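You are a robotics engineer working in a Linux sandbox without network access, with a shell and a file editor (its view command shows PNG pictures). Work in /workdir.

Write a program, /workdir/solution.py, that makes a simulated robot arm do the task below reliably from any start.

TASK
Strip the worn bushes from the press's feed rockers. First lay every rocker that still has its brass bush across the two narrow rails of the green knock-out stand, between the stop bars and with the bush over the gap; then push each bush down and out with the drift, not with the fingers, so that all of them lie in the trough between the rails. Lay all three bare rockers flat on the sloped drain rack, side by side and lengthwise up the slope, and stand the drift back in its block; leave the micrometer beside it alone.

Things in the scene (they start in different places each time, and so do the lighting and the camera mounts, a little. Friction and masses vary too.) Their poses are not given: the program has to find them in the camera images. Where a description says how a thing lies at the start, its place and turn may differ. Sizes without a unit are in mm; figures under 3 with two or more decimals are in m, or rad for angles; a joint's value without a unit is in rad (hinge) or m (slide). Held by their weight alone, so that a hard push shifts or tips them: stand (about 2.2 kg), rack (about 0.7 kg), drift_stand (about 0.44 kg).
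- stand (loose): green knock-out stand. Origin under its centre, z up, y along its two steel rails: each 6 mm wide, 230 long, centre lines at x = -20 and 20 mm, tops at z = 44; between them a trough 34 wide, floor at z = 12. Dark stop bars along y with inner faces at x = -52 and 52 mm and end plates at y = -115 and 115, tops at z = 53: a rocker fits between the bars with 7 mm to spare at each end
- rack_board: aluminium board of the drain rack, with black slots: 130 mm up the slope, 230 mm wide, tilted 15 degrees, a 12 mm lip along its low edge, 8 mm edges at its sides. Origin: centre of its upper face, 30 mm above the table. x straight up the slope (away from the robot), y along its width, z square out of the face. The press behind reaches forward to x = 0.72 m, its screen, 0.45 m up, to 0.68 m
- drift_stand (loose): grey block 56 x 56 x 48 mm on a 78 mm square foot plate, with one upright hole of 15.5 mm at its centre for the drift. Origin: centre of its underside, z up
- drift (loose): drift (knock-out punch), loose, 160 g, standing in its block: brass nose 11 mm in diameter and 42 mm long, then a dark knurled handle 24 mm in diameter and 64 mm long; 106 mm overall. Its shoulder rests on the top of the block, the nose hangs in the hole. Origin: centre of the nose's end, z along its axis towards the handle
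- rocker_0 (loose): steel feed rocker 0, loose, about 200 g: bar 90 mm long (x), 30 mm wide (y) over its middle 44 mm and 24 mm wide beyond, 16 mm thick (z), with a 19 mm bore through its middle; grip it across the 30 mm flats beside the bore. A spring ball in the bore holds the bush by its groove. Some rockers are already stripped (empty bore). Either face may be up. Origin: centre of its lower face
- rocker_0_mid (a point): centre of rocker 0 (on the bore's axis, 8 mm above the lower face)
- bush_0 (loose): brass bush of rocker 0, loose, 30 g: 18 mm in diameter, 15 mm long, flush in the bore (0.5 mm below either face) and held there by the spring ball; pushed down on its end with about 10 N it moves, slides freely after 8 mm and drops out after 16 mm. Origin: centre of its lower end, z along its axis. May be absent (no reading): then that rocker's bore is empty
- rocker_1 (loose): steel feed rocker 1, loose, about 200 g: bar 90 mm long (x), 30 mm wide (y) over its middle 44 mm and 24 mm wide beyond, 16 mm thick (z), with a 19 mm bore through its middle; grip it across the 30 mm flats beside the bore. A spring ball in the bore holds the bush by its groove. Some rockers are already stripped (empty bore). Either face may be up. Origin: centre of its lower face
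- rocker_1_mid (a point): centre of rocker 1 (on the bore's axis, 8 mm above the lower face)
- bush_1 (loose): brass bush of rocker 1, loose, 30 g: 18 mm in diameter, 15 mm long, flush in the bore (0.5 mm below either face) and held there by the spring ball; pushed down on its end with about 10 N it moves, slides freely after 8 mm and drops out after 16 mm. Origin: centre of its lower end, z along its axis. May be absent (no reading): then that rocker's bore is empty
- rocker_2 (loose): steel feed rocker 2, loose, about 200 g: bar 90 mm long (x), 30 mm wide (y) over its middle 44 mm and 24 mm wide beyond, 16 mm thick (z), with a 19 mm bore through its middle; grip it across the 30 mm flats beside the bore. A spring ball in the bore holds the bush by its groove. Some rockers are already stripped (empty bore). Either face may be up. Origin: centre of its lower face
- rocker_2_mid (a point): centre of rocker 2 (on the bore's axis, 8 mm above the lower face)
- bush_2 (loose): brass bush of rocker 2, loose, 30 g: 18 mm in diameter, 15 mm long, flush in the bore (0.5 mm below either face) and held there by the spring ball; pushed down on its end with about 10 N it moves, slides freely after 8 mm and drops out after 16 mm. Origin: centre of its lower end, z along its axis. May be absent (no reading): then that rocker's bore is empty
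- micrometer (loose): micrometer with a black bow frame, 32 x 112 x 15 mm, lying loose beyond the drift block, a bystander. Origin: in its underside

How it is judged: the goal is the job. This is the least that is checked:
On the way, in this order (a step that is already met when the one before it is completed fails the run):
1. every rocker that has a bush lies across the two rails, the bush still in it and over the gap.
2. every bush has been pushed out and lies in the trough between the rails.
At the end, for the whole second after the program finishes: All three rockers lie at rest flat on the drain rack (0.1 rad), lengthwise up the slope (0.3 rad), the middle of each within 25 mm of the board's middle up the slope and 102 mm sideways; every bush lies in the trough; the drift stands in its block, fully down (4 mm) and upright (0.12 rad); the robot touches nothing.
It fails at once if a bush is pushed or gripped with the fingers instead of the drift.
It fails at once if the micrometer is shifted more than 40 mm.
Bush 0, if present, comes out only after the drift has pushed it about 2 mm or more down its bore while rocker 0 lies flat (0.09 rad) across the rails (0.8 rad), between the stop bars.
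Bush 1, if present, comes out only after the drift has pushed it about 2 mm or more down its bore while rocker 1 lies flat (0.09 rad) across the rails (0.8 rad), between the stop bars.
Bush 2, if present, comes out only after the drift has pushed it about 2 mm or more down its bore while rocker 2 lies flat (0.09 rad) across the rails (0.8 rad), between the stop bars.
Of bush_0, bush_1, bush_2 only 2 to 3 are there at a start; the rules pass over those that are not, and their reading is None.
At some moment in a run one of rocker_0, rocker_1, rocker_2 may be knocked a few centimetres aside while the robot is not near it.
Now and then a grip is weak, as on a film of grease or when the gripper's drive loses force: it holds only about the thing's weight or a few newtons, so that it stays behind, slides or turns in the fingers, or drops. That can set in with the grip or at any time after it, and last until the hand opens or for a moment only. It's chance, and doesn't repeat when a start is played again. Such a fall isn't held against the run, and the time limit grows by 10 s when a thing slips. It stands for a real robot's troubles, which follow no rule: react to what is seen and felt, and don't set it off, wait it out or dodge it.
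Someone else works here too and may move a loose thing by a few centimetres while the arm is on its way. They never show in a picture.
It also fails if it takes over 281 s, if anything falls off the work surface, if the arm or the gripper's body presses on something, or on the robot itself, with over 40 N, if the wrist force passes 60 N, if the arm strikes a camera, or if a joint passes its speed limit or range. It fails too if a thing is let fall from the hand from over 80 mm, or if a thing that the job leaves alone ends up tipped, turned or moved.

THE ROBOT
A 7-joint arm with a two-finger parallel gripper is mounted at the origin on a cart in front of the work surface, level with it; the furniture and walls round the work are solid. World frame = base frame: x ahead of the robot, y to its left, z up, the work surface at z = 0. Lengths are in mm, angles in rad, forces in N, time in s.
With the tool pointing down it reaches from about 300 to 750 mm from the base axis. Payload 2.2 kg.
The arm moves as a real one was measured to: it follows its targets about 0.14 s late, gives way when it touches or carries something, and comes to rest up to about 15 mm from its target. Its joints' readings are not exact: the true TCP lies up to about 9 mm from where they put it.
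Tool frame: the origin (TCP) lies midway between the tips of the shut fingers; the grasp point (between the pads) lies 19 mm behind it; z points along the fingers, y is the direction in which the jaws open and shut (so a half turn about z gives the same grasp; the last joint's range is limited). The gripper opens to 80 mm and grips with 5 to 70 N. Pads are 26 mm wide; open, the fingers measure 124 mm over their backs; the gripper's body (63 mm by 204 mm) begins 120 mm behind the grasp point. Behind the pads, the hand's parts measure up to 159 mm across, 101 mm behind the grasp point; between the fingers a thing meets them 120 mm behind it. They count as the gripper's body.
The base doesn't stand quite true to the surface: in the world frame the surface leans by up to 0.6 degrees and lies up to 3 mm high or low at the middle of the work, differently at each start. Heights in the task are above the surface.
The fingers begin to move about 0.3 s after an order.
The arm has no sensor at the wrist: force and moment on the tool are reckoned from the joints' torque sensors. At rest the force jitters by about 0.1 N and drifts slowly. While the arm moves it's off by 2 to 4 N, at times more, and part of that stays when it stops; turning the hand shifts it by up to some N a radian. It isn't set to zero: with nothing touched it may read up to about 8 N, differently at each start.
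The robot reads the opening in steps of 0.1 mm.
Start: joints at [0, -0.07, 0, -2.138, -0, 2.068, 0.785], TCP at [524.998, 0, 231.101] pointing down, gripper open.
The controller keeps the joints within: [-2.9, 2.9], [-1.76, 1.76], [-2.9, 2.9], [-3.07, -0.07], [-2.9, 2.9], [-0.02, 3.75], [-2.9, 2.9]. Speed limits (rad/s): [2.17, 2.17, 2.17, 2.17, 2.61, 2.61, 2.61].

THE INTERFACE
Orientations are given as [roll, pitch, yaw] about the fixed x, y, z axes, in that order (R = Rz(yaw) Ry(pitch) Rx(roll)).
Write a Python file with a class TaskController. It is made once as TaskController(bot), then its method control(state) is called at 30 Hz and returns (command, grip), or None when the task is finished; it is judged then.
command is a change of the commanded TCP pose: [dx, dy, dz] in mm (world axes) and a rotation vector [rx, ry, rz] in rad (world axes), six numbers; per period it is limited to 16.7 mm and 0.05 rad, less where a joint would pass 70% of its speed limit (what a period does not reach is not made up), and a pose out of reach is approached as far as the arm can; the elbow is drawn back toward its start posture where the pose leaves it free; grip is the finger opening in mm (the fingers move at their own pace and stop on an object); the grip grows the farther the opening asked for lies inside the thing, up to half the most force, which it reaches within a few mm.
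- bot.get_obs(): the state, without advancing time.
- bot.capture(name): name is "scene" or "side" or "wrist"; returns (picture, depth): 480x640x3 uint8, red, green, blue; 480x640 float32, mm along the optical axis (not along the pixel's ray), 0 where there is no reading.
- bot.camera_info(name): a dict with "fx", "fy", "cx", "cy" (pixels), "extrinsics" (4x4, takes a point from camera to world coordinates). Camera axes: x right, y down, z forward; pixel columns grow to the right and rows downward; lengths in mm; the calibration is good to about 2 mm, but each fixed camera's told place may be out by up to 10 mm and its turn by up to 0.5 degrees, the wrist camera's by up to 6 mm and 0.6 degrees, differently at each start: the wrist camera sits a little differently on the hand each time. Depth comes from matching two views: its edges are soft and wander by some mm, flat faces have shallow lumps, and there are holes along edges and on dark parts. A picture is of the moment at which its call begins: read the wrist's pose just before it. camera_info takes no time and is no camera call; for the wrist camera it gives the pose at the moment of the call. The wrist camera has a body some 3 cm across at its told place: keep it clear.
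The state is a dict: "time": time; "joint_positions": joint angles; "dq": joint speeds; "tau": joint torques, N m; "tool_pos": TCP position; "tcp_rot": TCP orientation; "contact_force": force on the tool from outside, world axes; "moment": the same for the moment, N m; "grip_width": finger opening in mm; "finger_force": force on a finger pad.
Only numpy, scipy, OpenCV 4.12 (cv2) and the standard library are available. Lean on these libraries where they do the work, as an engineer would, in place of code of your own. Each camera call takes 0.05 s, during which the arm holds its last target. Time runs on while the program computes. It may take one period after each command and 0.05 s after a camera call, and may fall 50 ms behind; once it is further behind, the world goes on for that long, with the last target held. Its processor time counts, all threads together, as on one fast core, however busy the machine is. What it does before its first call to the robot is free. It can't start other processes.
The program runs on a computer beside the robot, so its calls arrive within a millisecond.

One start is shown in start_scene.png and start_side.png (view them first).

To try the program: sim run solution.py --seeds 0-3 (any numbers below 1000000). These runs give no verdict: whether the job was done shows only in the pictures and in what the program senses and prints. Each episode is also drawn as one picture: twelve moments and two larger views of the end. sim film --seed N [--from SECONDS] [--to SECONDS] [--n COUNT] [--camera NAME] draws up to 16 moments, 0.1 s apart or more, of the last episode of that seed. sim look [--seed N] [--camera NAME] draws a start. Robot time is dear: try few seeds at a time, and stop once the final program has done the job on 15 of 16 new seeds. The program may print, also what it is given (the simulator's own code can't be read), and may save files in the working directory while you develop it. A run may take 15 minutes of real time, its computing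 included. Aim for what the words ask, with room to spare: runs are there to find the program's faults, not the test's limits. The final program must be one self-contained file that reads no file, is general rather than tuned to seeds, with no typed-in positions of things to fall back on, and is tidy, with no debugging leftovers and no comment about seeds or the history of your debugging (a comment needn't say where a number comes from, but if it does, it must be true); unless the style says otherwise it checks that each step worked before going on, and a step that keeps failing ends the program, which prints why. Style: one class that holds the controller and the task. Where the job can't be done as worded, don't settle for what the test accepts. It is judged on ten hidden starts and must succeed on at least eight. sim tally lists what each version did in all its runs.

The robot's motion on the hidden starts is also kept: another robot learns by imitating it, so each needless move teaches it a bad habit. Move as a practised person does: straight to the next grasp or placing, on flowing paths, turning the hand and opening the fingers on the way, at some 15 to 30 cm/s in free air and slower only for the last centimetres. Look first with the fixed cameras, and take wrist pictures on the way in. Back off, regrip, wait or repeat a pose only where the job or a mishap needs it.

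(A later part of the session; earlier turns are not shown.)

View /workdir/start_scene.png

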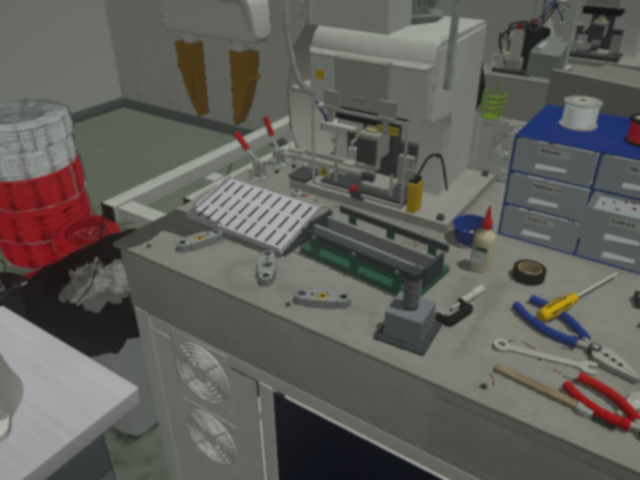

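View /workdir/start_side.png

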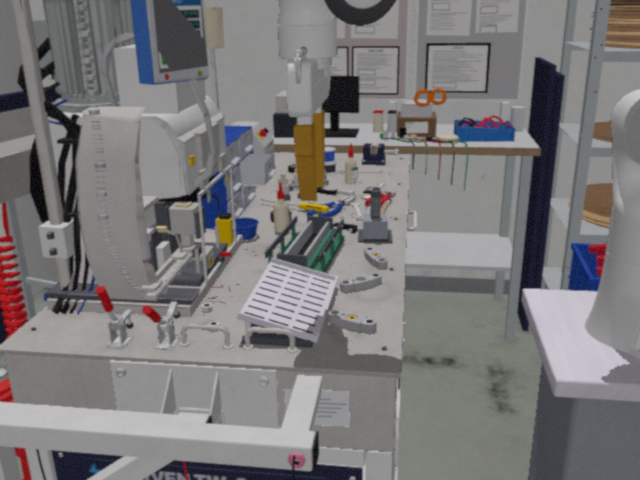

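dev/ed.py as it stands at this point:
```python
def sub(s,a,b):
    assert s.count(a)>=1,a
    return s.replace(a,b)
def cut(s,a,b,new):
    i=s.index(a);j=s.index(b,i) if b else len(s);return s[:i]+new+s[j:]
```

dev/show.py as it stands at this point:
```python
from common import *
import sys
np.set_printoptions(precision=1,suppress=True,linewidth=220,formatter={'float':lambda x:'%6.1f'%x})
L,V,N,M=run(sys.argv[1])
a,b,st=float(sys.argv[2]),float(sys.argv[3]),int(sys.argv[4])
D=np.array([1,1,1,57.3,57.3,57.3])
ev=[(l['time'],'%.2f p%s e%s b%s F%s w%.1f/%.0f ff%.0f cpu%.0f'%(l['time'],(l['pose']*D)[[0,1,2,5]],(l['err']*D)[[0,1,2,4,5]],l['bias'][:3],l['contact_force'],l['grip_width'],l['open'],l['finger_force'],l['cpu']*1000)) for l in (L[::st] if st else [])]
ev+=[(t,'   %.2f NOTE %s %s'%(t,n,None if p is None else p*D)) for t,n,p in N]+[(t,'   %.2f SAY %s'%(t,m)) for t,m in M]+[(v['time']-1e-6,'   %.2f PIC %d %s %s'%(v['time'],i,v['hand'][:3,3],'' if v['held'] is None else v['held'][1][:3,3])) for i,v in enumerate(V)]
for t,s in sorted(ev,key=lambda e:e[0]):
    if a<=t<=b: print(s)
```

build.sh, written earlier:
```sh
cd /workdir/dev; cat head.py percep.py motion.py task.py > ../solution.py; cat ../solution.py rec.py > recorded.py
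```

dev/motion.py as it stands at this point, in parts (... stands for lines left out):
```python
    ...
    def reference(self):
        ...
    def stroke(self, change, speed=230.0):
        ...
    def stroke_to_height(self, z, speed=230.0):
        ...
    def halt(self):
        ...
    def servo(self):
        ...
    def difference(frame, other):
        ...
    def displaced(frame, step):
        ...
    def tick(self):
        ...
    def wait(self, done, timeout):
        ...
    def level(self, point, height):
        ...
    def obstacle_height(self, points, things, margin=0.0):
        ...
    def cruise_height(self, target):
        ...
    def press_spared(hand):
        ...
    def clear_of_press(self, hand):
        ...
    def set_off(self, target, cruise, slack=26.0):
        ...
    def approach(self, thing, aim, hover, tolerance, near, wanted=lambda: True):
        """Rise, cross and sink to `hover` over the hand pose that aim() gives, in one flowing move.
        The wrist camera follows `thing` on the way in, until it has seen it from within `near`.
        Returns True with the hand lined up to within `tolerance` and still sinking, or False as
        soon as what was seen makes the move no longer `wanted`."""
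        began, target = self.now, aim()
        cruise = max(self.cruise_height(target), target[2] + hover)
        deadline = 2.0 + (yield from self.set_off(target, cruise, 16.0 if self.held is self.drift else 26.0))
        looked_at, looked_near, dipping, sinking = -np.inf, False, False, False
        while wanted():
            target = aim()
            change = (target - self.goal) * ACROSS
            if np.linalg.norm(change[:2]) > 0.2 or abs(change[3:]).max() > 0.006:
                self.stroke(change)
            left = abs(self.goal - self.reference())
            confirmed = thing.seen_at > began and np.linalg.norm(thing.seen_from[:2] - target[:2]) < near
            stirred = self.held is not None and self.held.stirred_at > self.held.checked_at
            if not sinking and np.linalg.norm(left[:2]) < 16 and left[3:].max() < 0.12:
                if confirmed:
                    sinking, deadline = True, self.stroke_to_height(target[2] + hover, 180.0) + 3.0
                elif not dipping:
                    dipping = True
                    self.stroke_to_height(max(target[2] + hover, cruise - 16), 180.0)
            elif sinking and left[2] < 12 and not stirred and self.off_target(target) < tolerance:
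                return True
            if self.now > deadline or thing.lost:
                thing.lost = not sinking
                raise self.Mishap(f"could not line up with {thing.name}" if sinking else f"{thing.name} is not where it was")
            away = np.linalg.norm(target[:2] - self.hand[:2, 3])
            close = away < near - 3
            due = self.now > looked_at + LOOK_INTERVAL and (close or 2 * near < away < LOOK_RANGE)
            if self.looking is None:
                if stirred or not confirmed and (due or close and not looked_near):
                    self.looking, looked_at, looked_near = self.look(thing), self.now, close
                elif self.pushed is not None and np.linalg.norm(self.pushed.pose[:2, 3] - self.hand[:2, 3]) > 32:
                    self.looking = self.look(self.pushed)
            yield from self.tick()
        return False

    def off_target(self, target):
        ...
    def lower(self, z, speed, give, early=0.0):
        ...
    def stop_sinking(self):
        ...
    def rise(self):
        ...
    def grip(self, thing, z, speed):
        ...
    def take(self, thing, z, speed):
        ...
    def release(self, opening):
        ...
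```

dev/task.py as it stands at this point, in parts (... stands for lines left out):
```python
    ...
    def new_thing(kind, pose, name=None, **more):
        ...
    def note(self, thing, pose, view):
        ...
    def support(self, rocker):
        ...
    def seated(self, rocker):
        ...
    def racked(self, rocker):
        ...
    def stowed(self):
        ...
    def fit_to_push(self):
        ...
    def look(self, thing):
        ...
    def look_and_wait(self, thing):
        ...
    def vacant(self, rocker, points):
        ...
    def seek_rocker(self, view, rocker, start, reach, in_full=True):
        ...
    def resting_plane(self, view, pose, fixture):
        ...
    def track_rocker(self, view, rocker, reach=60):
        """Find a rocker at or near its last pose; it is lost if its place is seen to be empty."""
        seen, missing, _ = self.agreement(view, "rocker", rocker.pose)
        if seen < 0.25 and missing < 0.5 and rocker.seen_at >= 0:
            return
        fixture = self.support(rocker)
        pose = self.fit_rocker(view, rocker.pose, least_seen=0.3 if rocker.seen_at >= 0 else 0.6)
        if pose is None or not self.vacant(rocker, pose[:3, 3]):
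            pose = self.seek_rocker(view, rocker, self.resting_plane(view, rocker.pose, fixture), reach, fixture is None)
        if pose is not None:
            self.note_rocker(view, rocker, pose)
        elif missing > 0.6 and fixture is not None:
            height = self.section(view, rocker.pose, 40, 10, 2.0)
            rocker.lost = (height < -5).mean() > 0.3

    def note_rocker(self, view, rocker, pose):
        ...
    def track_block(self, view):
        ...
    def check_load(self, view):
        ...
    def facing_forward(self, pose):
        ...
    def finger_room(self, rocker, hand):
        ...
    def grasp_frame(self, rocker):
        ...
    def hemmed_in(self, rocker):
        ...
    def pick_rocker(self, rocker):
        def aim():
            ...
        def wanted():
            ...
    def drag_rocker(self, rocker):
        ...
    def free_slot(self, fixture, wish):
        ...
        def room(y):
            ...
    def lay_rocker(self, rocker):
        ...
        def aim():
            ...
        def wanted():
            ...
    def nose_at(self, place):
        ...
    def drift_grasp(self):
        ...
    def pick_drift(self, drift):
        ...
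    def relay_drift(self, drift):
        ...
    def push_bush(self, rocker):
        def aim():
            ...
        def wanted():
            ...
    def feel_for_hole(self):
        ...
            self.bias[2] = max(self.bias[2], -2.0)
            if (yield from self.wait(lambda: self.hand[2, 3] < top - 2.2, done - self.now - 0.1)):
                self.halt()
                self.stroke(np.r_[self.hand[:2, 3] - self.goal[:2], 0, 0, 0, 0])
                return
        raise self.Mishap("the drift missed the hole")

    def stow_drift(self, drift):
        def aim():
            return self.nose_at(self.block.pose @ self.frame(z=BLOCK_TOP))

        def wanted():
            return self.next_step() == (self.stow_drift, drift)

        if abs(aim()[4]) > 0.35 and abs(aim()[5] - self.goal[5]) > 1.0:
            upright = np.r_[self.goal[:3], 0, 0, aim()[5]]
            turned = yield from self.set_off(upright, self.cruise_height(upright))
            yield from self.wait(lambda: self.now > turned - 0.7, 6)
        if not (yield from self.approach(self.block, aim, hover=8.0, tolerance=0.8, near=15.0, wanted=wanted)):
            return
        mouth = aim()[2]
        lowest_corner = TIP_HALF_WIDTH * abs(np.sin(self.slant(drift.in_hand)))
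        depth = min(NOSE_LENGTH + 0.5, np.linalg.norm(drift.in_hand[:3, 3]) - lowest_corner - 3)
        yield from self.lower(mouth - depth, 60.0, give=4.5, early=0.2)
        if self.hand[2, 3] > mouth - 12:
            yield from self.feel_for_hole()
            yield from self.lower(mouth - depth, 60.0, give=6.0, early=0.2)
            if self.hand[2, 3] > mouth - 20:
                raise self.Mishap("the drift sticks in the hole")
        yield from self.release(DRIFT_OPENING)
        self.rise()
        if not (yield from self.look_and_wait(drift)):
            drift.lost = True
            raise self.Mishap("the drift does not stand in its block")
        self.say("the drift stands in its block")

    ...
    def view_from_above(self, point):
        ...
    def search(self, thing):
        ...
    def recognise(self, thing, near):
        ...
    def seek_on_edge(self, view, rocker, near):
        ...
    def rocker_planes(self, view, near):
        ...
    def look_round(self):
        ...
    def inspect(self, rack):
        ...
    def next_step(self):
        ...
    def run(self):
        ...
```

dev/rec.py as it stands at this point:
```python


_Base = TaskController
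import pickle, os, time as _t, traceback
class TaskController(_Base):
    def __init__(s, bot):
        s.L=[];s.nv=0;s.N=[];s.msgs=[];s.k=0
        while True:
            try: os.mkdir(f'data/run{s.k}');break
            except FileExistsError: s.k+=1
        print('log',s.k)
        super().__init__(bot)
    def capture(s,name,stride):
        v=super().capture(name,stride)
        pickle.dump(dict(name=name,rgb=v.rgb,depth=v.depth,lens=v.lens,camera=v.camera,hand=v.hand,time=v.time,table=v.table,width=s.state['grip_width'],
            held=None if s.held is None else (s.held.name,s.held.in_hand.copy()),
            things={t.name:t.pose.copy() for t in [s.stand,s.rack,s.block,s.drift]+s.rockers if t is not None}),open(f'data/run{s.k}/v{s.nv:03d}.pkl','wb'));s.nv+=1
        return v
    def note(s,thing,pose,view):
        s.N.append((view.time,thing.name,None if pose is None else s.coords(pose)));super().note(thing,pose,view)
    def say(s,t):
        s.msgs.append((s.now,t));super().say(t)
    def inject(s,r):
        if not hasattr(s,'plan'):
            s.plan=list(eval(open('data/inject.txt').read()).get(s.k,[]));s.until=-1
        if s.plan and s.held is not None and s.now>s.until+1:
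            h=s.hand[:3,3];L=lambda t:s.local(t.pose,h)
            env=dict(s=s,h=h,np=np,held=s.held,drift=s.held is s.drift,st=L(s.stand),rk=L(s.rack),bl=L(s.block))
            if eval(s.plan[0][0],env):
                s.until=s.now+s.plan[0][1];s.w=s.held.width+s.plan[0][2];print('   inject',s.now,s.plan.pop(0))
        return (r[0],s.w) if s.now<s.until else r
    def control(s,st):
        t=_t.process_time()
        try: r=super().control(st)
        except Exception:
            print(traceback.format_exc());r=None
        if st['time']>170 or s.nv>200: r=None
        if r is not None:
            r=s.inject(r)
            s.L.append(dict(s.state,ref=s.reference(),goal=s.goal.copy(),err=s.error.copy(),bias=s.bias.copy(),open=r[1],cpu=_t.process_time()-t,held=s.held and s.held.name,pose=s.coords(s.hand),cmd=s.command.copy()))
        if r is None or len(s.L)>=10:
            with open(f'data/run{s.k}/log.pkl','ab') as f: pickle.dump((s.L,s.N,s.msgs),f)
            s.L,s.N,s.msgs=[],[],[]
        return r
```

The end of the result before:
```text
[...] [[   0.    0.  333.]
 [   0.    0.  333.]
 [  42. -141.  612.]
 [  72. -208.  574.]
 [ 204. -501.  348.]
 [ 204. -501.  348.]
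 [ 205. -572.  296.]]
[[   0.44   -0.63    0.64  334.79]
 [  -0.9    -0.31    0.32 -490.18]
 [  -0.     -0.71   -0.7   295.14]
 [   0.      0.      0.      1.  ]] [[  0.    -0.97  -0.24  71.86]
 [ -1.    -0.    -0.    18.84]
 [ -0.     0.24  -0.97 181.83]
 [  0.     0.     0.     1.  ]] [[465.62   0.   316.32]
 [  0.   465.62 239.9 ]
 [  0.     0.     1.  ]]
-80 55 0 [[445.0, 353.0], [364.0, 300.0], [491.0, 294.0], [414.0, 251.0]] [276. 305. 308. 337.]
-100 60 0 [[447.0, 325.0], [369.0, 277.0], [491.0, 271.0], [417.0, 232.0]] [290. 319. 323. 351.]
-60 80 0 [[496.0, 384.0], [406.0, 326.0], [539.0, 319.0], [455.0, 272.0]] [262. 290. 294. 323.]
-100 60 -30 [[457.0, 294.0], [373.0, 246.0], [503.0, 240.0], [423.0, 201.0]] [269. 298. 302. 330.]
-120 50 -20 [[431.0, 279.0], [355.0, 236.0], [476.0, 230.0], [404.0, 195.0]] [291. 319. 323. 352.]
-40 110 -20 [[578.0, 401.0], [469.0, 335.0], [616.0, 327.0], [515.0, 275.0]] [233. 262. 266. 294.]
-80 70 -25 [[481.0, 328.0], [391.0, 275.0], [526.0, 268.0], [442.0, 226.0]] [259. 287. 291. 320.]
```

```bash
cd /workdir/dev; cat > e10.py <<'EOF'
from ed import *
m=open('motion.py').read()
m=sub(m,"began, target = self.now, aim()","began, target = self.now - 0.8, aim()")
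open('motion.py','w').write(m)
t=open('task.py').read()
t=cut(t,"        if abs(aim()[4]) > 0.35 and","        mouth = aim()[2]","""        near = 15.0
        if self.slant(drift.in_hand) > 0.12:
            yield from self.sight_block(aim())
            near = np.inf
        if not (yield from self.approach(self.block, aim, hover=8.0, tolerance=0.8, near=near, wanted=wanted)):
            return
""")
t=sub(t,"    def stow_drift(self, drift):",'''    def sight_block(self, target):
        """Measure the block from beside it, with the hand leaning as at the target, where the fingers
        will hide it. A large turn is made upright first, to keep the wrist from stretching straight."""
        if abs(target[5] - self.goal[5]) > 1.0:
            upright = np.r_[self.goal[:3], 0, 0, target[5]]
            turned = yield from self.set_off(upright, self.cruise_height(upright))
            yield from self.wait(lambda: self.now > turned - 0.7, 6)
        aside = self.frame(yaw=target[5]) @ [155 * np.sin(target[4]), -np.copysign(80, target[1]), 0, 0]
        vantage = target + np.r_[aside, 0, 0]
        arrival = yield from self.set_off(vantage, self.cruise_height(vantage))
        yield from self.wait(lambda: self.now > arrival, 6)
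        if not (yield from self.look_and_wait(self.block)):
            self.block.lost = True
            raise self.Mishap("the block is not where it was")

    def stow_drift(self, drift):''')
t=sub(t,"""        if seen < 0.25 and missing < 0.5 and rocker.seen_at >= 0:
""","""        far = np.linalg.norm(rocker.pose[:3, 3] - view.camera[:3, 3]) > 420
        if (far or seen < 0.25 and missing < 0.5) and rocker.seen_at >= 0:
""")
open('task.py','w').write(t)
r=open('rec.py').read()
r=sub(r,"    def inject(s,r):\n","""    def lay_rocker(s,rocker):
        if ('side',) in s.extra and rocker.bush is False:
            s.extra.remove(('side',));print('   inject sideways',s.now)
            place=s.rack.pose@s.frame(-25,20,16,yaw=1.45);tg=s.coords(place@np.linalg.inv(rocker.in_hand))
            yield from s.approach(s.rack,lambda:tg.copy(),18.,3.,55.)
            yield from s.lower(tg[2]-1,70.,6.,.2);yield from s.release(38.);s.rise();yield from s.look_and_wait(rocker)
        else: yield from super().lay_rocker(rocker)
    def pick_rocker(s,rocker):
        for tag,fx in(('dragtable',None),('dragstand',s.stand)):
            if (tag,) in s.extra and rocker.seen_at>=0 and s.support(rocker) is fx:
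                s.extra.remove((tag,));print('   inject',tag,s.now);rocker.blocked=2;return
        yield from super().pick_rocker(rocker)
    def inject(s,r):
""")
r=sub(r,"""        if not hasattr(s,'plan'):
            s.plan=list(eval(open('data/inject.txt').read()).get(s.k,[]));s.until=-1
""","")
r=sub(r,"        print('log',s.k)\n","""        print('log',s.k)
        p=eval(open('data/inject.txt').read()).get(s.k,[]);s.plan=[x for x in p if len(x)>1];s.extra=[x for x in p if len(x)==1];s.until=-1
""")
open('rec.py','w').write(r)
EOF
python3 e10.py; sh build.sh
cat > ../data/inject.txt <<'EOF'
{8:[("drift and h[2]>120 and np.hypot(*bl[:2])>15",0.4,1.5),('side',),('dragtable',),('dragstand',)]}
EOF
cd ..; time sim run dev/recorded.py --seeds 6
```

```text
seed 6: ran (136.98 s, 1.03 s of it while the program computed)
  peaks (forces smoothed over 0.04 s; joint_speed as a share of its limit): {'wrist_N': 15.8, 'joint_speed': 0.63}; upsets: ['rocker_0 knocked at 23.4 s']
  printed:
    log 8
       inject dragtable 0.3
       3.9 s  drew rocker A clear
       4.5 s  found rocker A
       9.3 s  rocker A lies on the stand
      14.7 s  rocker B lies on the stand
      21.8 s  rocker C lies on the stand
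       inject 27.0 ('drift and h[2]>120 and np.hypot(*bl[:2])>15', 0.4, 1.5)
      27.9 s  the drift slipped out of the fingers
      28.3 s  found the drift
      30.0 s  found rocker A
      40.9 s  the drift stands in its block
      49.7 s  rocker C is not where it was
      55.9 s  the drift stands in its block
      58.7 s  found rocker C
      71.5 s  the drift stands in its block
      76.7 s  drew rocker A clear
      77.3 s  found rocker A
      86.0 s  pushed the drift through rocker C
      88.5 s  pushed the drift through rocker B
      90.6 s  pushed the drift through rocker A
      95.5 s  the drift stands in its block
       inject dragstand 95.5333
     100.0 s  drew rocker B clear
     100.6 s  found rocker B
       inject sideways 102.0417
     107.3 s  the fingers met something beside rocker B
     110.0 s  found rocker B
     114.3 s  drew rocker B clear
     117.3 s  found rocker B
     121.6 s  drew rocker B clear
     124.5 s  found rocker B
     128.7 s  drew rocker B clear
     129.3 s  found rocker B
     132.2 s  drew rocker B clear
     132.8 s  found rocker B
     135.7 s  drew rocker B clear
     135.7 s  giving up at search (rocker B): it keeps failing
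seed 6 drawn, picture: /workdir/pics/film_25_6.png
1 run

real	15m1.462s
user	0m0.068s
sys	0m0.036s
```

View /workdir/pics/film_25_6.png

```bash
cd /workdir/dev; python3 show.py 8 0 5 0; python3 show.py 8 27 80 0 | cut -c1-120
```

```bash
cd /workdir/dev; python3 show.py 8 95 137 0 | cut -c1-120;  python3 show.py 8 104 114.5 6
```

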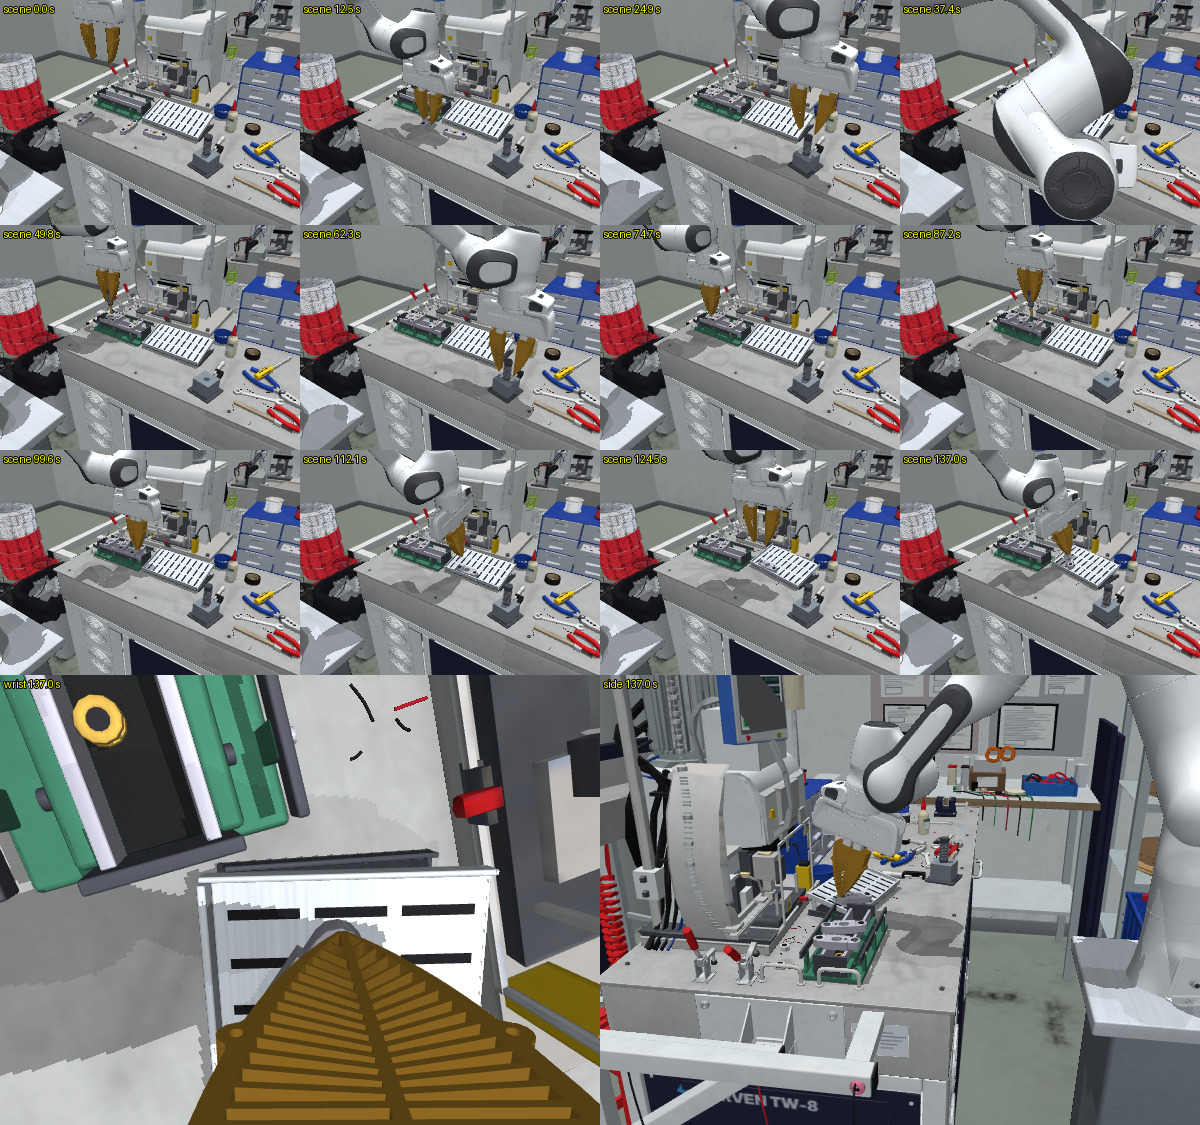

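```text
   0.00 NOTE the rack [ 606.9 -269.1   33.1   -0.1  -15.1   -2.1]
   0.00 NOTE the stand [ 599.9  -19.4    2.9   -0.1    0.1   -1.6]
   0.00 NOTE rocker A [ 440.2   39.9   19.1   -0.1    0.1    8.2]
   0.00 NOTE rocker B [ 482.4 -139.1   19.3   -0.1    0.1    2.7]
   0.00 NOTE rocker C [ 496.3 -243.7   19.2   -0.1   -0.1  -81.7]
   0.05 PIC 1 [ 525.2   -0.0  230.8] 
   0.10 PIC 2 [ 525.2   -0.0  230.8] 
   3.87 SAY drew rocker A clear
   4.47 PIC 3 [ 414.4   -9.6   67.1] 
   4.47 NOTE the stand None
   4.47 NOTE rocker B [ 482.8 -135.2   19.4    0.0    0.2    1.1]
   4.47 NOTE rocker A [ 444.0   -1.8   19.9    0.0    0.2    9.2]
   4.47 SAY found rocker A
   4.95 PIC 4 [ 430.2   -5.2   91.9] 
   4.95 NOTE rocker A [ 444.2   -2.2   20.5    0.0    0.2    8.8]
   27.37 PIC 21 [ 469.3 -383.7  154.6] [  -1.5    0.0  -63.9]
   27.37 NOTE the stand None
   27.58 PIC 22 [ 485.8 -334.8  156.2] [  -2.6    0.0  -63.8]
   27.58 NOTE the block [ 442.0 -457.7    5.5   -0.4    0.3  -13.8]
   27.80 PIC 23 [ 504.1 -277.9  158.8] [  -2.6    0.0  -63.8]
   27.85 SAY the drift slipped out of the fingers
   28.32 PIC 24 [ 514.1 -236.9  188.4] 
   28.32 NOTE the rack [ 602.4 -273.1   33.3   -0.3  -14.7   -1.8]
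   28.32 NOTE rocker B [ 596.8  -85.7   63.5   -0.3    0.3   -1.7]
   28.32 NOTE the block [ 443.7 -456.5    5.7   -0.3    0.2  -16.4]
   28.32 NOTE the drift [ 471.8 -364.0   16.9  109.2   87.9 -180.0]
   28.32 SAY found the drift
   28.58 PIC 25 [ 513.7 -235.8  225.6] 
   28.58 NOTE the rack [ 604.1 -274.4   33.6   -0.3  -14.7   -1.8]
   28.58 NOTE rocker B [ 596.8  -85.9   63.1   -0.3    0.3   -1.6]
   30.01 PIC 26 [ 553.1  -22.6  156.5] 
   30.01 NOTE the stand [ 600.1  -19.1    4.3   -0.1    0.1   -1.5]
   30.01 NOTE rocker B [ 599.6  -83.7   64.8   -0.1    0.1   -1.3]
   30.01 NOTE rocker C [ 603.1   44.4   64.4   -0.1    0.1   -0.8]
   30.01 NOTE rocker A [ 607.6   14.9   64.4   -0.1    0.1   -0.3]
   30.01 SAY found rocker A
   31.32 PIC 27 [ 515.0 -194.0  115.6] 
   31.32 NOTE the block None
   31.32 NOTE the drift None
   31.88 PIC 28 [ 500.7 -289.6   95.5] 
   31.88 NOTE the block [ 445.2 -453.5    6.3   -0.4    0.3  -13.9]
   31.88 NOTE the drift [ 472.6 -362.9   16.7 -179.9   89.7 -108.8]
   37.62 PIC 29 [ 295.1 -437.6  158.5] [ -56.9    0.0  -29.0]
   37.62 NOTE the block [ 436.1 -455.3    1.4   -0.5    0.6  -14.1]
   40.84 PIC 30 [ 441.0 -453.6   70.5] 
   40.84 NOTE the block None
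   40.84 NOTE the drift [ 436.8 -455.2    7.4   -0.5    0.6  -14.1]
   40.92 SAY the drift stands in its block
   47.06 PIC 31 [ 564.2  -60.1  151.1] [  -0.8    0.0  -63.5]
   47.06 NOTE the stand [ 599.8  -19.6    4.0   -0.1    0.2   -1.4]
   47.06 NOTE rocker B [ 599.6  -84.2   64.5   -0.1    0.2   -0.9]
   47.61 PIC 32 [ 595.5   33.6  147.2] [   1.2    0.0  -59.2]
   47.61 NOTE the stand [ 601.2  -19.4    4.5   -0.1    0.1   -1.4]
   47.61 NOTE rocker B [ 600.4  -83.6   64.7   -0.1    0.1   -0.9]
   48.02 PIC 33 [ 600.6   43.0  132.7] [   1.4    0.0  -59.1]
   48.02 NOTE the stand [ 601.4  -19.4    4.5   -0.1    0.1   -1.4]
   48.02 NOTE rocker B [ 600.6  -83.2   64.9   -0.1    0.1   -0.7]
   48.44 PIC 34 [ 601.8   43.0  132.5] [   1.1    0.0  -59.3]
   48.44 NOTE the stand [ 601.5  -19.0    4.6   -0.1    0.1   -1.4]
   48.44 NOTE rocker B [ 601.1  -83.3   64.9   -0.1    0.1   -1.0]
   48.86 PIC 35 [ 602.4   43.7  132.4] [   1.4    0.0  -59.1]
   48.86 NOTE the stand [ 601.5  -19.1    4.6   -0.1    0.1   -1.5]
   48.86 NOTE rocker B [ 600.8  -83.4   64.8   -0.1    0.1   -0.9]
   49.27 PIC 36 [ 603.5   44.5  132.3] [   0.6    0.0  -59.3]
   49.27 NOTE the stand [ 601.5  -19.1    4.6   -0.1    0.0   -1.4]
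   49.27 NOTE rocker A [ 608.4   15.5   64.8   -0.1    0.0   -0.3]
   49.27 NOTE rocker B [ 600.9  -83.2   65.0   -0.1    0.0   -1.0]
   49.69 PIC 37 [ 604.1   44.7  132.1] [   1.3    0.0  -59.3]
   49.69 NOTE the stand [ 601.4  -18.8    4.6   -0.1    0.1   -1.4]
   49.69 NOTE rocker A [ 608.6   15.3   64.7   -0.1    0.1   -0.9]
   49.69 NOTE rocker B [ 600.6  -83.0   64.9   -0.1    0.1   -1.0]
   49.74 SAY rocker C is not where it was
   51.88 PIC 38 [ 467.0 -345.6  153.8] [   1.1    0.0  -59.2]
   51.88 NOTE the block [ 441.9 -456.8    5.3   -0.4    0.3  -13.5]
   52.29 PIC 39 [ 443.3 -427.0  154.2] [   1.5    0.0  -59.1]
   52.29 NOTE the block [ 440.5 -457.0    5.0   -0.4    0.4  -16.3]
   52.51 PIC 40 [ 441.1 -448.6  149.5] [   1.1    0.0  -59.2]
   52.51 NOTE the block [ 439.9 -457.6    4.9   -0.4    0.4  -14.2]
   55.79 PIC 41 [ 439.8 -457.1   71.0] 
   55.79 NOTE the block [ 440.7 -457.3    5.2   -0.4    0.4  -15.0]
   55.79 NOTE the drift [ 441.5 -456.9   11.2   -0.4    0.4  -15.0]
   55.88 SAY the drift stands in its block
   56.14 PIC 42 [ 440.9 -458.0   88.2] 
   56.14 NOTE the block [ 440.6 -457.6    5.3   -0.4    0.4  -13.8]
   58.73 PIC 43 [ 554.8   39.6  152.5] 
   58.73 NOTE the stand [ 600.8  -18.4    4.4   -0.1    0.1   -1.4]
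   58.73 NOTE rocker B [ 600.2  -83.3   64.6   -0.1    0.1   -0.4]
   58.73 NOTE rocker C [ 603.7   45.6   64.6   -0.1    0.1   -0.1]
   58.73 SAY found rocker C
   60.68 PIC 44 [ 464.7 -346.1  146.5] 
   60.68 NOTE the block [ 441.6 -457.1    5.3   -0.4    0.3  -13.7]
   60.68 NOTE the drift [ 443.6 -457.1   11.3   -0.4    0.3  -13.7]
   61.20 PIC 45 [ 444.9 -440.5  143.3] 
   61.20 NOTE the block [ 440.0 -457.3    5.1   -0.4    0.4  -14.5]
   61.20 NOTE the drift [ 440.7 -456.9   11.1   -0.4    0.4  -14.5]
   65.18 PIC 46 [ 564.8  -61.2  155.4] [  -1.1    0.0  -64.0]
   65.18 NOTE the stand [ 599.8  -19.7    4.1   -0.1    0.1   -1.4]
   65.18 NOTE rocker B [ 599.6  -83.9   64.5   -0.1    0.1   -1.1]
   67.27 PIC 47 [ 473.7 -348.2  156.8] [  -1.6    0.0  -63.3]
   67.27 NOTE the block [ 442.3 -457.1    5.4   -0.4    0.3  -14.4]
   67.68 PIC 48 [ 449.4 -429.6  157.0] [  -1.6    0.0  -63.2]
   67.68 NOTE the block [ 440.5 -457.1    5.1   -0.4    0.4  -16.1]
   67.90 PIC 49 [ 445.2 -450.0  154.1] [  -1.6    0.0  -63.3]
   67.90 NOTE the block [ 439.8 -457.7    5.0   -0.4    0.4  -13.6]
   71.38 PIC 50 [ 442.6 -457.1   75.1] 
   71.38 NOTE the block None
   71.38 NOTE the drift [ 441.4 -457.2   11.0   -0.4    0.4  -13.6]
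   71.47 SAY the drift stands in its block
   76.67 SAY drew rocker A clear
   77.27 PIC 51 [ 574.0  -31.3   88.3] 
   77.27 NOTE the stand [ 599.9  -18.8    4.5   -0.1    0.1   -1.3]
   77.27 NOTE rocker B [ 599.1  -83.1   64.9   -0.1    0.1   -0.8]
   77.27 NOTE rocker C [ 602.8   44.8   64.7   -0.1    0.1    0.0]
   77.27 NOTE rocker A [ 604.5  -21.5   64.8   -0.0    0.2   14.8]
   77.27 SAY found rocker A
   79.28 PIC 52 [ 470.6 -347.7  144.2] 
   79.28 NOTE the block [ 442.1 -456.9    5.3   -0.3    0.3  -14.2]
   79.28 NOTE the drift [ 443.2 -457.3   11.3   -0.3    0.3  -14.2]
   79.77 PIC 53 [ 443.6 -438.9  143.0] 
   79.77 NOTE the block [ 440.2 -457.4    5.1   -0.4    0.4  -14.4]
   79.77 NOTE the drift [ 442.0 -458.0   11.1   -0.4    0.4  -14.4]
```

```text
   95.45 PIC 66 [ 444.1 -457.0   74.5] 
   95.45 NOTE the block None
   95.45 NOTE the drift [ 442.1 -456.6   11.0   -0.4    0.4  -15.2]
   95.53 SAY the drift stands in its block
   99.97 SAY drew rocker B clear
   100.57 PIC 67 [ 601.7 -107.5   88.3] 
   100.57 NOTE the stand [ 599.5  -19.4    4.2   -0.1    0.2   -1.4]
   100.57 NOTE the rack [ 606.9 -268.2   34.8   -0.1  -14.8   -1.6]
   100.57 NOTE rocker A [ 604.4  -22.8   64.5   -0.1    0.2   14.8]
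   100.57 NOTE rocker C [ 602.3   43.8   64.4   -0.1    0.2   -0.8]
   100.57 NOTE rocker B [ 599.0 -105.0   64.7   -0.1    0.2   -1.8]
   100.57 SAY found rocker B
   102.74 PIC 68 [ 597.9 -127.1   90.0] [  -0.2    0.0   12.6]
   102.74 NOTE the rack [ 607.2 -268.4   35.2   -0.2  -14.8   -1.8]
   103.39 PIC 69 [ 588.9 -200.2   91.5] [  -0.1    0.0   12.9]
   103.39 NOTE the rack [ 605.8 -268.0   35.1   -0.4  -14.7   -1.6]
   105.14 PIC 70 [ 583.0 -247.3   32.3] 
   105.14 NOTE the rack [ 605.6 -266.7   35.0   -0.6  -14.7   -1.7]
   105.14 NOTE rocker B [ 576.8 -246.3   43.7  -14.7   -1.0   82.2]
   107.26 SAY the fingers met something beside rocker B
   107.66 PIC 71 [ 580.5 -247.2   55.8] 
   107.66 NOTE the rack [ 614.4 -270.9   35.0   -0.6  -14.7   -3.1]
   109.97 PIC 72 [ 533.1 -246.5  155.1] 
   109.97 NOTE the rack [ 613.5 -277.3   34.0   -0.3  -14.7   -3.3]
   109.97 NOTE rocker B [ 564.1 -250.9   37.2  -14.7    0.3   87.0]
   109.97 SAY found rocker B
   114.35 SAY drew rocker B clear
   114.95 PIC 73 [ 612.9 -223.2   86.3] 
   114.95 NOTE the rack [ 625.5 -274.3   34.9   -0.6  -14.7   -7.4]
   117.34 PIC 74 [ 522.6 -251.3  155.9] 
   117.34 NOTE the rack [ 620.4 -279.2   32.7   -0.3  -14.7   -7.3]
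   117.34 NOTE rocker B [ 578.4 -241.2   36.8  -14.7    0.1   82.1]
   117.34 SAY found rocker B
   121.62 SAY drew rocker B clear
   122.22 PIC 75 [ 629.5 -217.7   86.1] 
   122.22 NOTE the rack [ 638.5 -277.0   35.1   -0.6  -14.7  -13.2]
   124.52 PIC 76 [ 537.2 -241.7  155.5] 
   124.52 NOTE the rack [ 636.7 -282.7   33.9   -0.3  -14.7  -13.0]
   124.52 NOTE rocker B [ 595.8 -233.9   36.7  -14.7    0.2   76.6]
   124.52 SAY found rocker B
   128.72 SAY drew rocker B clear
   129.32 PIC 77 [ 650.4 -215.0   85.6] 
   129.32 NOTE the rack [ 640.7 -279.1   35.2   -0.6  -14.7  -13.8]
   129.32 NOTE rocker B [ 599.9 -227.1   37.5  -14.8    0.2   74.7]
   129.32 SAY found rocker B
   132.18 SAY drew rocker B clear
   132.78 PIC 78 [ 655.2 -210.0   86.3] 
   132.78 NOTE the stand [ 596.9  -19.7    3.1   -0.5    0.3   -1.1]
   132.78 NOTE the rack [ 641.3 -278.9   35.4   -0.6  -14.7  -13.7]
   132.78 NOTE rocker B [ 601.6 -219.3   37.7  -14.7    0.1   74.5]
   132.78 SAY found rocker B
   135.68 SAY drew rocker B clear
   135.68 SAY giving up at search (rocker B): it keeps failing
104.14 p[ 579.5 -246.5   70.0   80.9] e[   3.0   -0.7   -2.6   -0.2    0.7] b[   1.0    0.7    9.0] F[  -7.5   -0.9   -2.0] w27.7/19 ff35 cpu2
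104.34 p[ 579.4 -243.9   50.2   81.3] e[   3.1   -3.4    0.2   -0.4    0.4] b[   4.4   -1.7    9.0] F[  -6.7    0.6   -2.6] w27.7/19 ff35 cpu2
104.54 p[ 580.2 -244.6   43.1   81.3] e[   2.2   -2.7   -0.6   -0.2    0.3] b[   6.5   -4.3    8.5] F[  -6.2    1.1   -2.4] w27.7/19 ff35 cpu4
104.74 p[ 581.4 -245.4   34.7   81.4] e[   1.0   -1.8   -1.1   -0.2    0.2] b[   8.6   -7.0    7.4] F[  -6.9    0.7   -2.1] w27.7/38 ff35 cpu3
104.94 p[ 582.5 -246.7   32.3   81.4] e[  -0.1   -0.6   -1.7   -0.0    0.2] b[   9.2   -8.5    6.0] F[  -6.2   -0.4   -1.9] w27.7/38 ff35 cpu3
   105.14 PIC 70 [ 583.0 -247.3   32.3] 
   105.14 NOTE the rack [ 605.6 -266.7   35.0   -0.6  -14.7   -1.7]
   105.14 NOTE rocker B [ 576.8 -246.3   43.7  -14.7   -1.0   82.2]
105.19 p[ 583.1 -247.5   32.3   81.5] e[  -0.6    0.2   -1.8    0.1    0.2] b[   9.1   -9.0    4.2] F[  -6.5    0.3   -0.7] w37.3/38 ff0 cpu42
105.39 p[ 584.9 -248.4   35.3   81.5] e[  -2.5    1.2    0.2    0.2    0.1] b[   8.5   -8.7    3.5] F[  -7.4    0.6   -3.5] w38.0/44 ff0 cpu4
105.59 p[ 586.9 -249.8   60.2   81.7] e[  -4.4    2.5    1.7    0.3   -0.0] b[   7.3   -8.0    4.3] F[  -6.3    0.3   -0.4] w39.2/44 ff0 cpu14
105.79 p[ 584.8 -248.8   80.0   81.8] e[  -3.3    1.8    1.1    0.5    0.0] b[   3.0   -5.8    4.7] F[  -7.3    1.0    2.1] w43.9/44 ff0 cpu16
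105.99 p[ 580.3 -247.1   70.6   81.8] e[  -0.2    0.5   -4.2    0.1    0.4] b[   3.0   -5.6    4.4] F[  -6.8    0.1    0.6] w44.0/44 ff0 cpu2
106.19 p[ 577.9 -245.1   49.4   82.0] e[   2.2   -1.5    2.0   -0.1    0.2] b[   3.1   -5.8    2.8] F[  -7.3   -1.4   -3.2] w44.0/44 ff0 cpu4
106.39 p[ 579.1 -246.5   41.9   82.0] e[   0.9   -0.1   -2.6    0.1    0.2] b[   4.6   -6.1    2.8] F[  -8.9    0.9    6.5] w44.0/19 ff4 cpu3
106.59 p[ 580.7 -246.9   40.5   82.0] e[  -0.7    0.3   -9.1    0.4    0.2] b[   4.8   -6.0   -3.9] F[ -10.0    1.1   13.5] w44.0/44 ff8 cpu3
106.79 p[ 580.5 -247.0   39.1   82.0] e[  -0.5    0.5    1.6    0.4    0.2] b[   3.5   -5.4   -9.1] F[ -11.9    0.4   15.2] w34.7/44 ff9 cpu3
106.99 p[ 581.7 -247.0   40.8   82.1] e[  -1.7    0.4   -0.0    0.4    0.1] b[   2.0   -4.5   -8.7] F[  -4.3   -1.7    3.6] w37.5/44 ff2 cpu6
107.19 p[ 581.7 -247.0   40.8   82.1] e[  -1.6    0.4   -0.0    0.4    0.1] b[  -0.1   -4.0   -8.7] F[  -4.4   -1.3    3.7] w43.8/44 ff2 cpu2
   107.26 SAY the fingers met something beside rocker B
107.39 p[ 581.7 -247.1   41.4   82.1] e[  -1.6    0.5   -0.7    0.3    0.1] b[  -2.1   -3.4   -0.2] F[  -5.6   -1.1    0.4] w43.9/44 ff1 cpu2
107.59 p[ 579.3 -246.9   48.6   82.2] e[   0.8    0.3    1.7   -0.3   -0.0] b[  -1.9   -3.4   -0.2] F[  -6.0   -1.0   -1.6] w44.0/44 ff0 cpu3
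   107.66 PIC 71 [ 580.5 -247.2   55.8] 
   107.66 NOTE the rack [ 614.4 -270.9   35.0   -0.6  -14.7   -3.1]
107.97 p[ 578.9 -246.4   90.5   82.7] e[   1.1   -0.2    8.9   -0.3   -0.5] b[  -2.0   -3.3    1.6] F[  -5.7    1.0   -5.1] w44.0/44 ff0 cpu1
108.17 p[ 582.1 -248.6  131.8   82.7] e[  -2.1    2.0   -3.6    0.3   -0.5] b[  -2.2   -2.9    1.5] F[  -5.1    0.7    1.0] w44.0/44 ff0 cpu2
108.37 p[ 577.6 -246.1  149.1   81.1] e[   1.6   -0.5    3.2   -0.2   -0.3] b[  -0.9   -3.7    4.1] F[  -7.5   -0.0   -1.1] w44.0/44 ff0 cpu2
108.57 p[ 575.6 -245.8  154.6   75.5] e[   0.4   -0.8    0.6   -0.1   -0.2] b[  -0.6   -2.8    4.4] F[  -7.2    0.7    0.1] w44.0/44 ff0 cpu2
108.77 p[ 569.1 -246.3  152.9   66.5] e[   1.5   -0.2    2.2   -0.1   -0.3] b[   0.7   -4.1    6.8] F[  -6.2    0.2   -1.4] w44.0/44 ff0 cpu2
108.97 p[ 562.4 -244.5  155.1   54.9] e[   1.4   -2.0    0.1   -0.0   -0.3] b[   2.2   -5.3    7.8] F[  -3.1    2.4    0.6] w44.0/44 ff0 cpu2
109.17 p[ 553.0 -245.0  157.8   41.7] e[   3.1   -1.5   -2.6    0.1   -0.3] b[   4.8   -6.9    6.3] F[  -4.0    2.2   -0.7] w44.0/44 ff0 cpu4
109.37 p[ 546.5 -246.3  156.2   28.7] e[   1.8   -0.1   -1.1    0.0   -0.4] b[   7.2   -8.2    4.1] F[  -3.9    1.4   -0.7] w44.0/44 ff0 cpu3
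109.57 p[ 540.9 -247.6  155.5   17.0] e[   0.5    1.2   -0.3   -0.1   -0.5] b[   8.6   -6.5    3.6] F[  -1.0    2.5    1.2] w44.0/44 ff0 cpu2
109.77 p[ 535.3 -248.3  155.7    7.7] e[   0.7    1.9   -0.6   -0.1   -0.4] b[   9.3   -5.0    3.1] F[  -3.4    2.2    0.8] w44.0/44 ff0 cpu5
   109.97 PIC 72 [ 533.1 -246.5  155.1] 
   109.97 NOTE the rack [ 613.5 -277.3   34.0   -0.3  -14.7   -3.3]
   109.97 NOTE rocker B [ 564.1 -250.9   37.2  -14.7    0.3   87.0]
   109.97 SAY found rocker B
110.02 p[ 532.8 -246.7  155.2    1.2] e[  -0.5    0.4   -0.1   -0.1   -0.3] b[   9.2   -4.0    2.8] F[  -0.0    1.9   -0.9] w44.0/0 ff0 cpu422
110.22 p[ 532.6 -246.8  154.7    0.3] e[  -0.7    0.5    0.2   -0.1    0.1] b[   8.2   -3.1    2.7] F[  -1.2    1.5    0.6] w44.0/0 ff0 cpu2
110.42 p[ 534.9 -242.9  152.3    3.3] e[  -1.6   -2.2   -0.0   -0.1    0.7] b[   7.4   -4.2    3.0] F[  -2.5    2.5    1.4] w37.8/0 ff0 cpu4
110.62 p[ 539.1 -242.8  146.8   10.8] e[  -2.9   -0.1    0.0   -0.0    0.7] b[   4.5   -4.8    2.5] F[  -1.9    2.4   -1.6] w18.4/0 ff0 cpu3
110.82 p[ 543.8 -239.4  138.6   21.5] e[  -3.4   -0.3    0.5    0.0    0.6] b[   1.9   -5.6    3.0] F[  -2.1    3.6   -0.6] w1.2/0 ff0 cpu3
111.02 p[ 549.0 -235.1  127.3   34.1] e[  -3.6   -0.7    2.7   -0.1    0.6] b[  -0.9   -5.7    4.5] F[  -3.2    3.8    1.4] w0.5/0 ff0 cpu3
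111.22 p[ 553.9 -231.4  118.1   47.7] e[  -3.3   -0.3    2.2   -0.1    0.5] b[  -4.1   -6.1    6.5] F[  -4.6    0.9   -0.3] w0.5/0 ff0 cpu3
111.42 p[ 557.0 -227.8  109.8   60.9] e[  -1.4    0.0    1.0   -0.3    0.3] b[  -5.7   -6.0    7.8] F[  -5.5    0.8    0.0] w0.5/0 ff0 cpu5
111.62 p[ 559.2 -225.6  102.8   72.3] e[   0.9    1.3   -0.2   -0.2    0.3] b[  -5.8   -5.8    8.3] F[  -6.9   -0.0   -0.8] w0.5/0 ff0 cpu3
111.82 p[ 561.3 -220.5   98.7   80.9] e[   2.2   -1.2   -2.2   -0.2    0.1] b[  -4.1   -6.0    6.6] F[  -6.2    0.6   -1.0] w0.5/0 ff0 cpu5
112.02 p[ 563.3 -221.2   93.4   85.7] e[   2.0    1.0   -0.8   -0.1    0.2] b[  -1.8   -5.7    4.5] F[  -6.2   -1.3    1.1] w0.5/0 ff0 cpu2
112.22 p[ 563.9 -220.5   79.3   87.1] e[   1.9    0.5   -1.4   -0.1   -0.2] b[  -1.0   -5.6    4.4] F[  -7.5   -0.3    0.5] w0.5/0 ff0 cpu4
112.42 p[ 563.2 -220.0   56.7   87.1] e[   2.5    0.1   -1.0   -0.2   -0.1] b[   0.3   -5.3    3.3] F[  -6.0   -0.1   -2.1] w0.5/0 ff0 cpu2
112.62 p[ 563.4 -220.2   43.8   87.0] e[   2.4    0.2    0.2   -0.1   -0.1] b[   3.3   -5.1    3.1] F[  -7.4   -1.6    0.3] w0.5/0 ff0 cpu4
112.82 p[ 563.5 -219.7   38.5   87.0] e[   2.3   -0.2   -0.7   -0.1   -0.1] b[   5.9   -5.3    2.9] F[  -6.5   -0.7   -1.8] w0.5/0 ff0 cpu3
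113.02 p[ 564.8 -220.0   37.1   87.0] e[   0.9    0.1   -2.5   -0.0   -0.0] b[   7.9   -5.3    0.8] F[  -7.7    0.0    0.6] w0.5/0 ff1 cpu3
113.22 p[ 565.2 -220.1   36.9   87.0] e[   0.5    0.2   -2.4    0.0   -0.0] b[   8.9   -5.1   -2.2] F[  -8.6    1.1    2.1] w0.5/0 ff2 cpu4
113.42 p[ 569.4 -220.7   37.0   87.1] e[  -0.3    0.6   -1.7    0.2   -0.1] b[   8.8   -4.7   -4.4] F[  -9.8    1.1    0.7] w0.5/0 ff2 cpu4
113.62 p[ 578.6 -220.5   38.8   87.4] e[  -0.5   -0.1   -1.1    0.3   -0.4] b[   8.7   -4.5   -5.2] F[  -8.6   -1.3    0.2] w0.5/0 ff1 cpu2
113.82 p[ 590.3 -220.9   41.8   87.2] e[  -0.0   -0.3   -0.9    0.3   -0.3] b[   8.3   -4.6   -6.0] F[  -8.0   -0.4   -0.4] w0.5/0 ff1 cpu4
114.02 p[ 602.0 -221.3   44.7   87.2] e[  -0.5   -0.5   -0.8    0.3   -0.2] b[   8.0   -5.1   -6.8] F[  -8.3   -0.6    3.2] w0.5/0 ff2 cpu3
114.22 p[ 608.7 -221.5   45.0   87.1] e[  -0.5   -0.6    0.7    0.3   -0.2] b[   7.6   -5.8   -6.7] F[  -9.4    0.2    2.6] w0.5/0 ff2 cpu4
   114.35 SAY drew rocker B clear
114.42 p[ 609.7 -221.7   45.1   87.1] e[  -0.5   -0.5    0.9    0.2   -0.2] b[   7.0   -6.5    0.6] F[  -8.4    0.7    1.8] w0.5/44 ff1 cpu4
```

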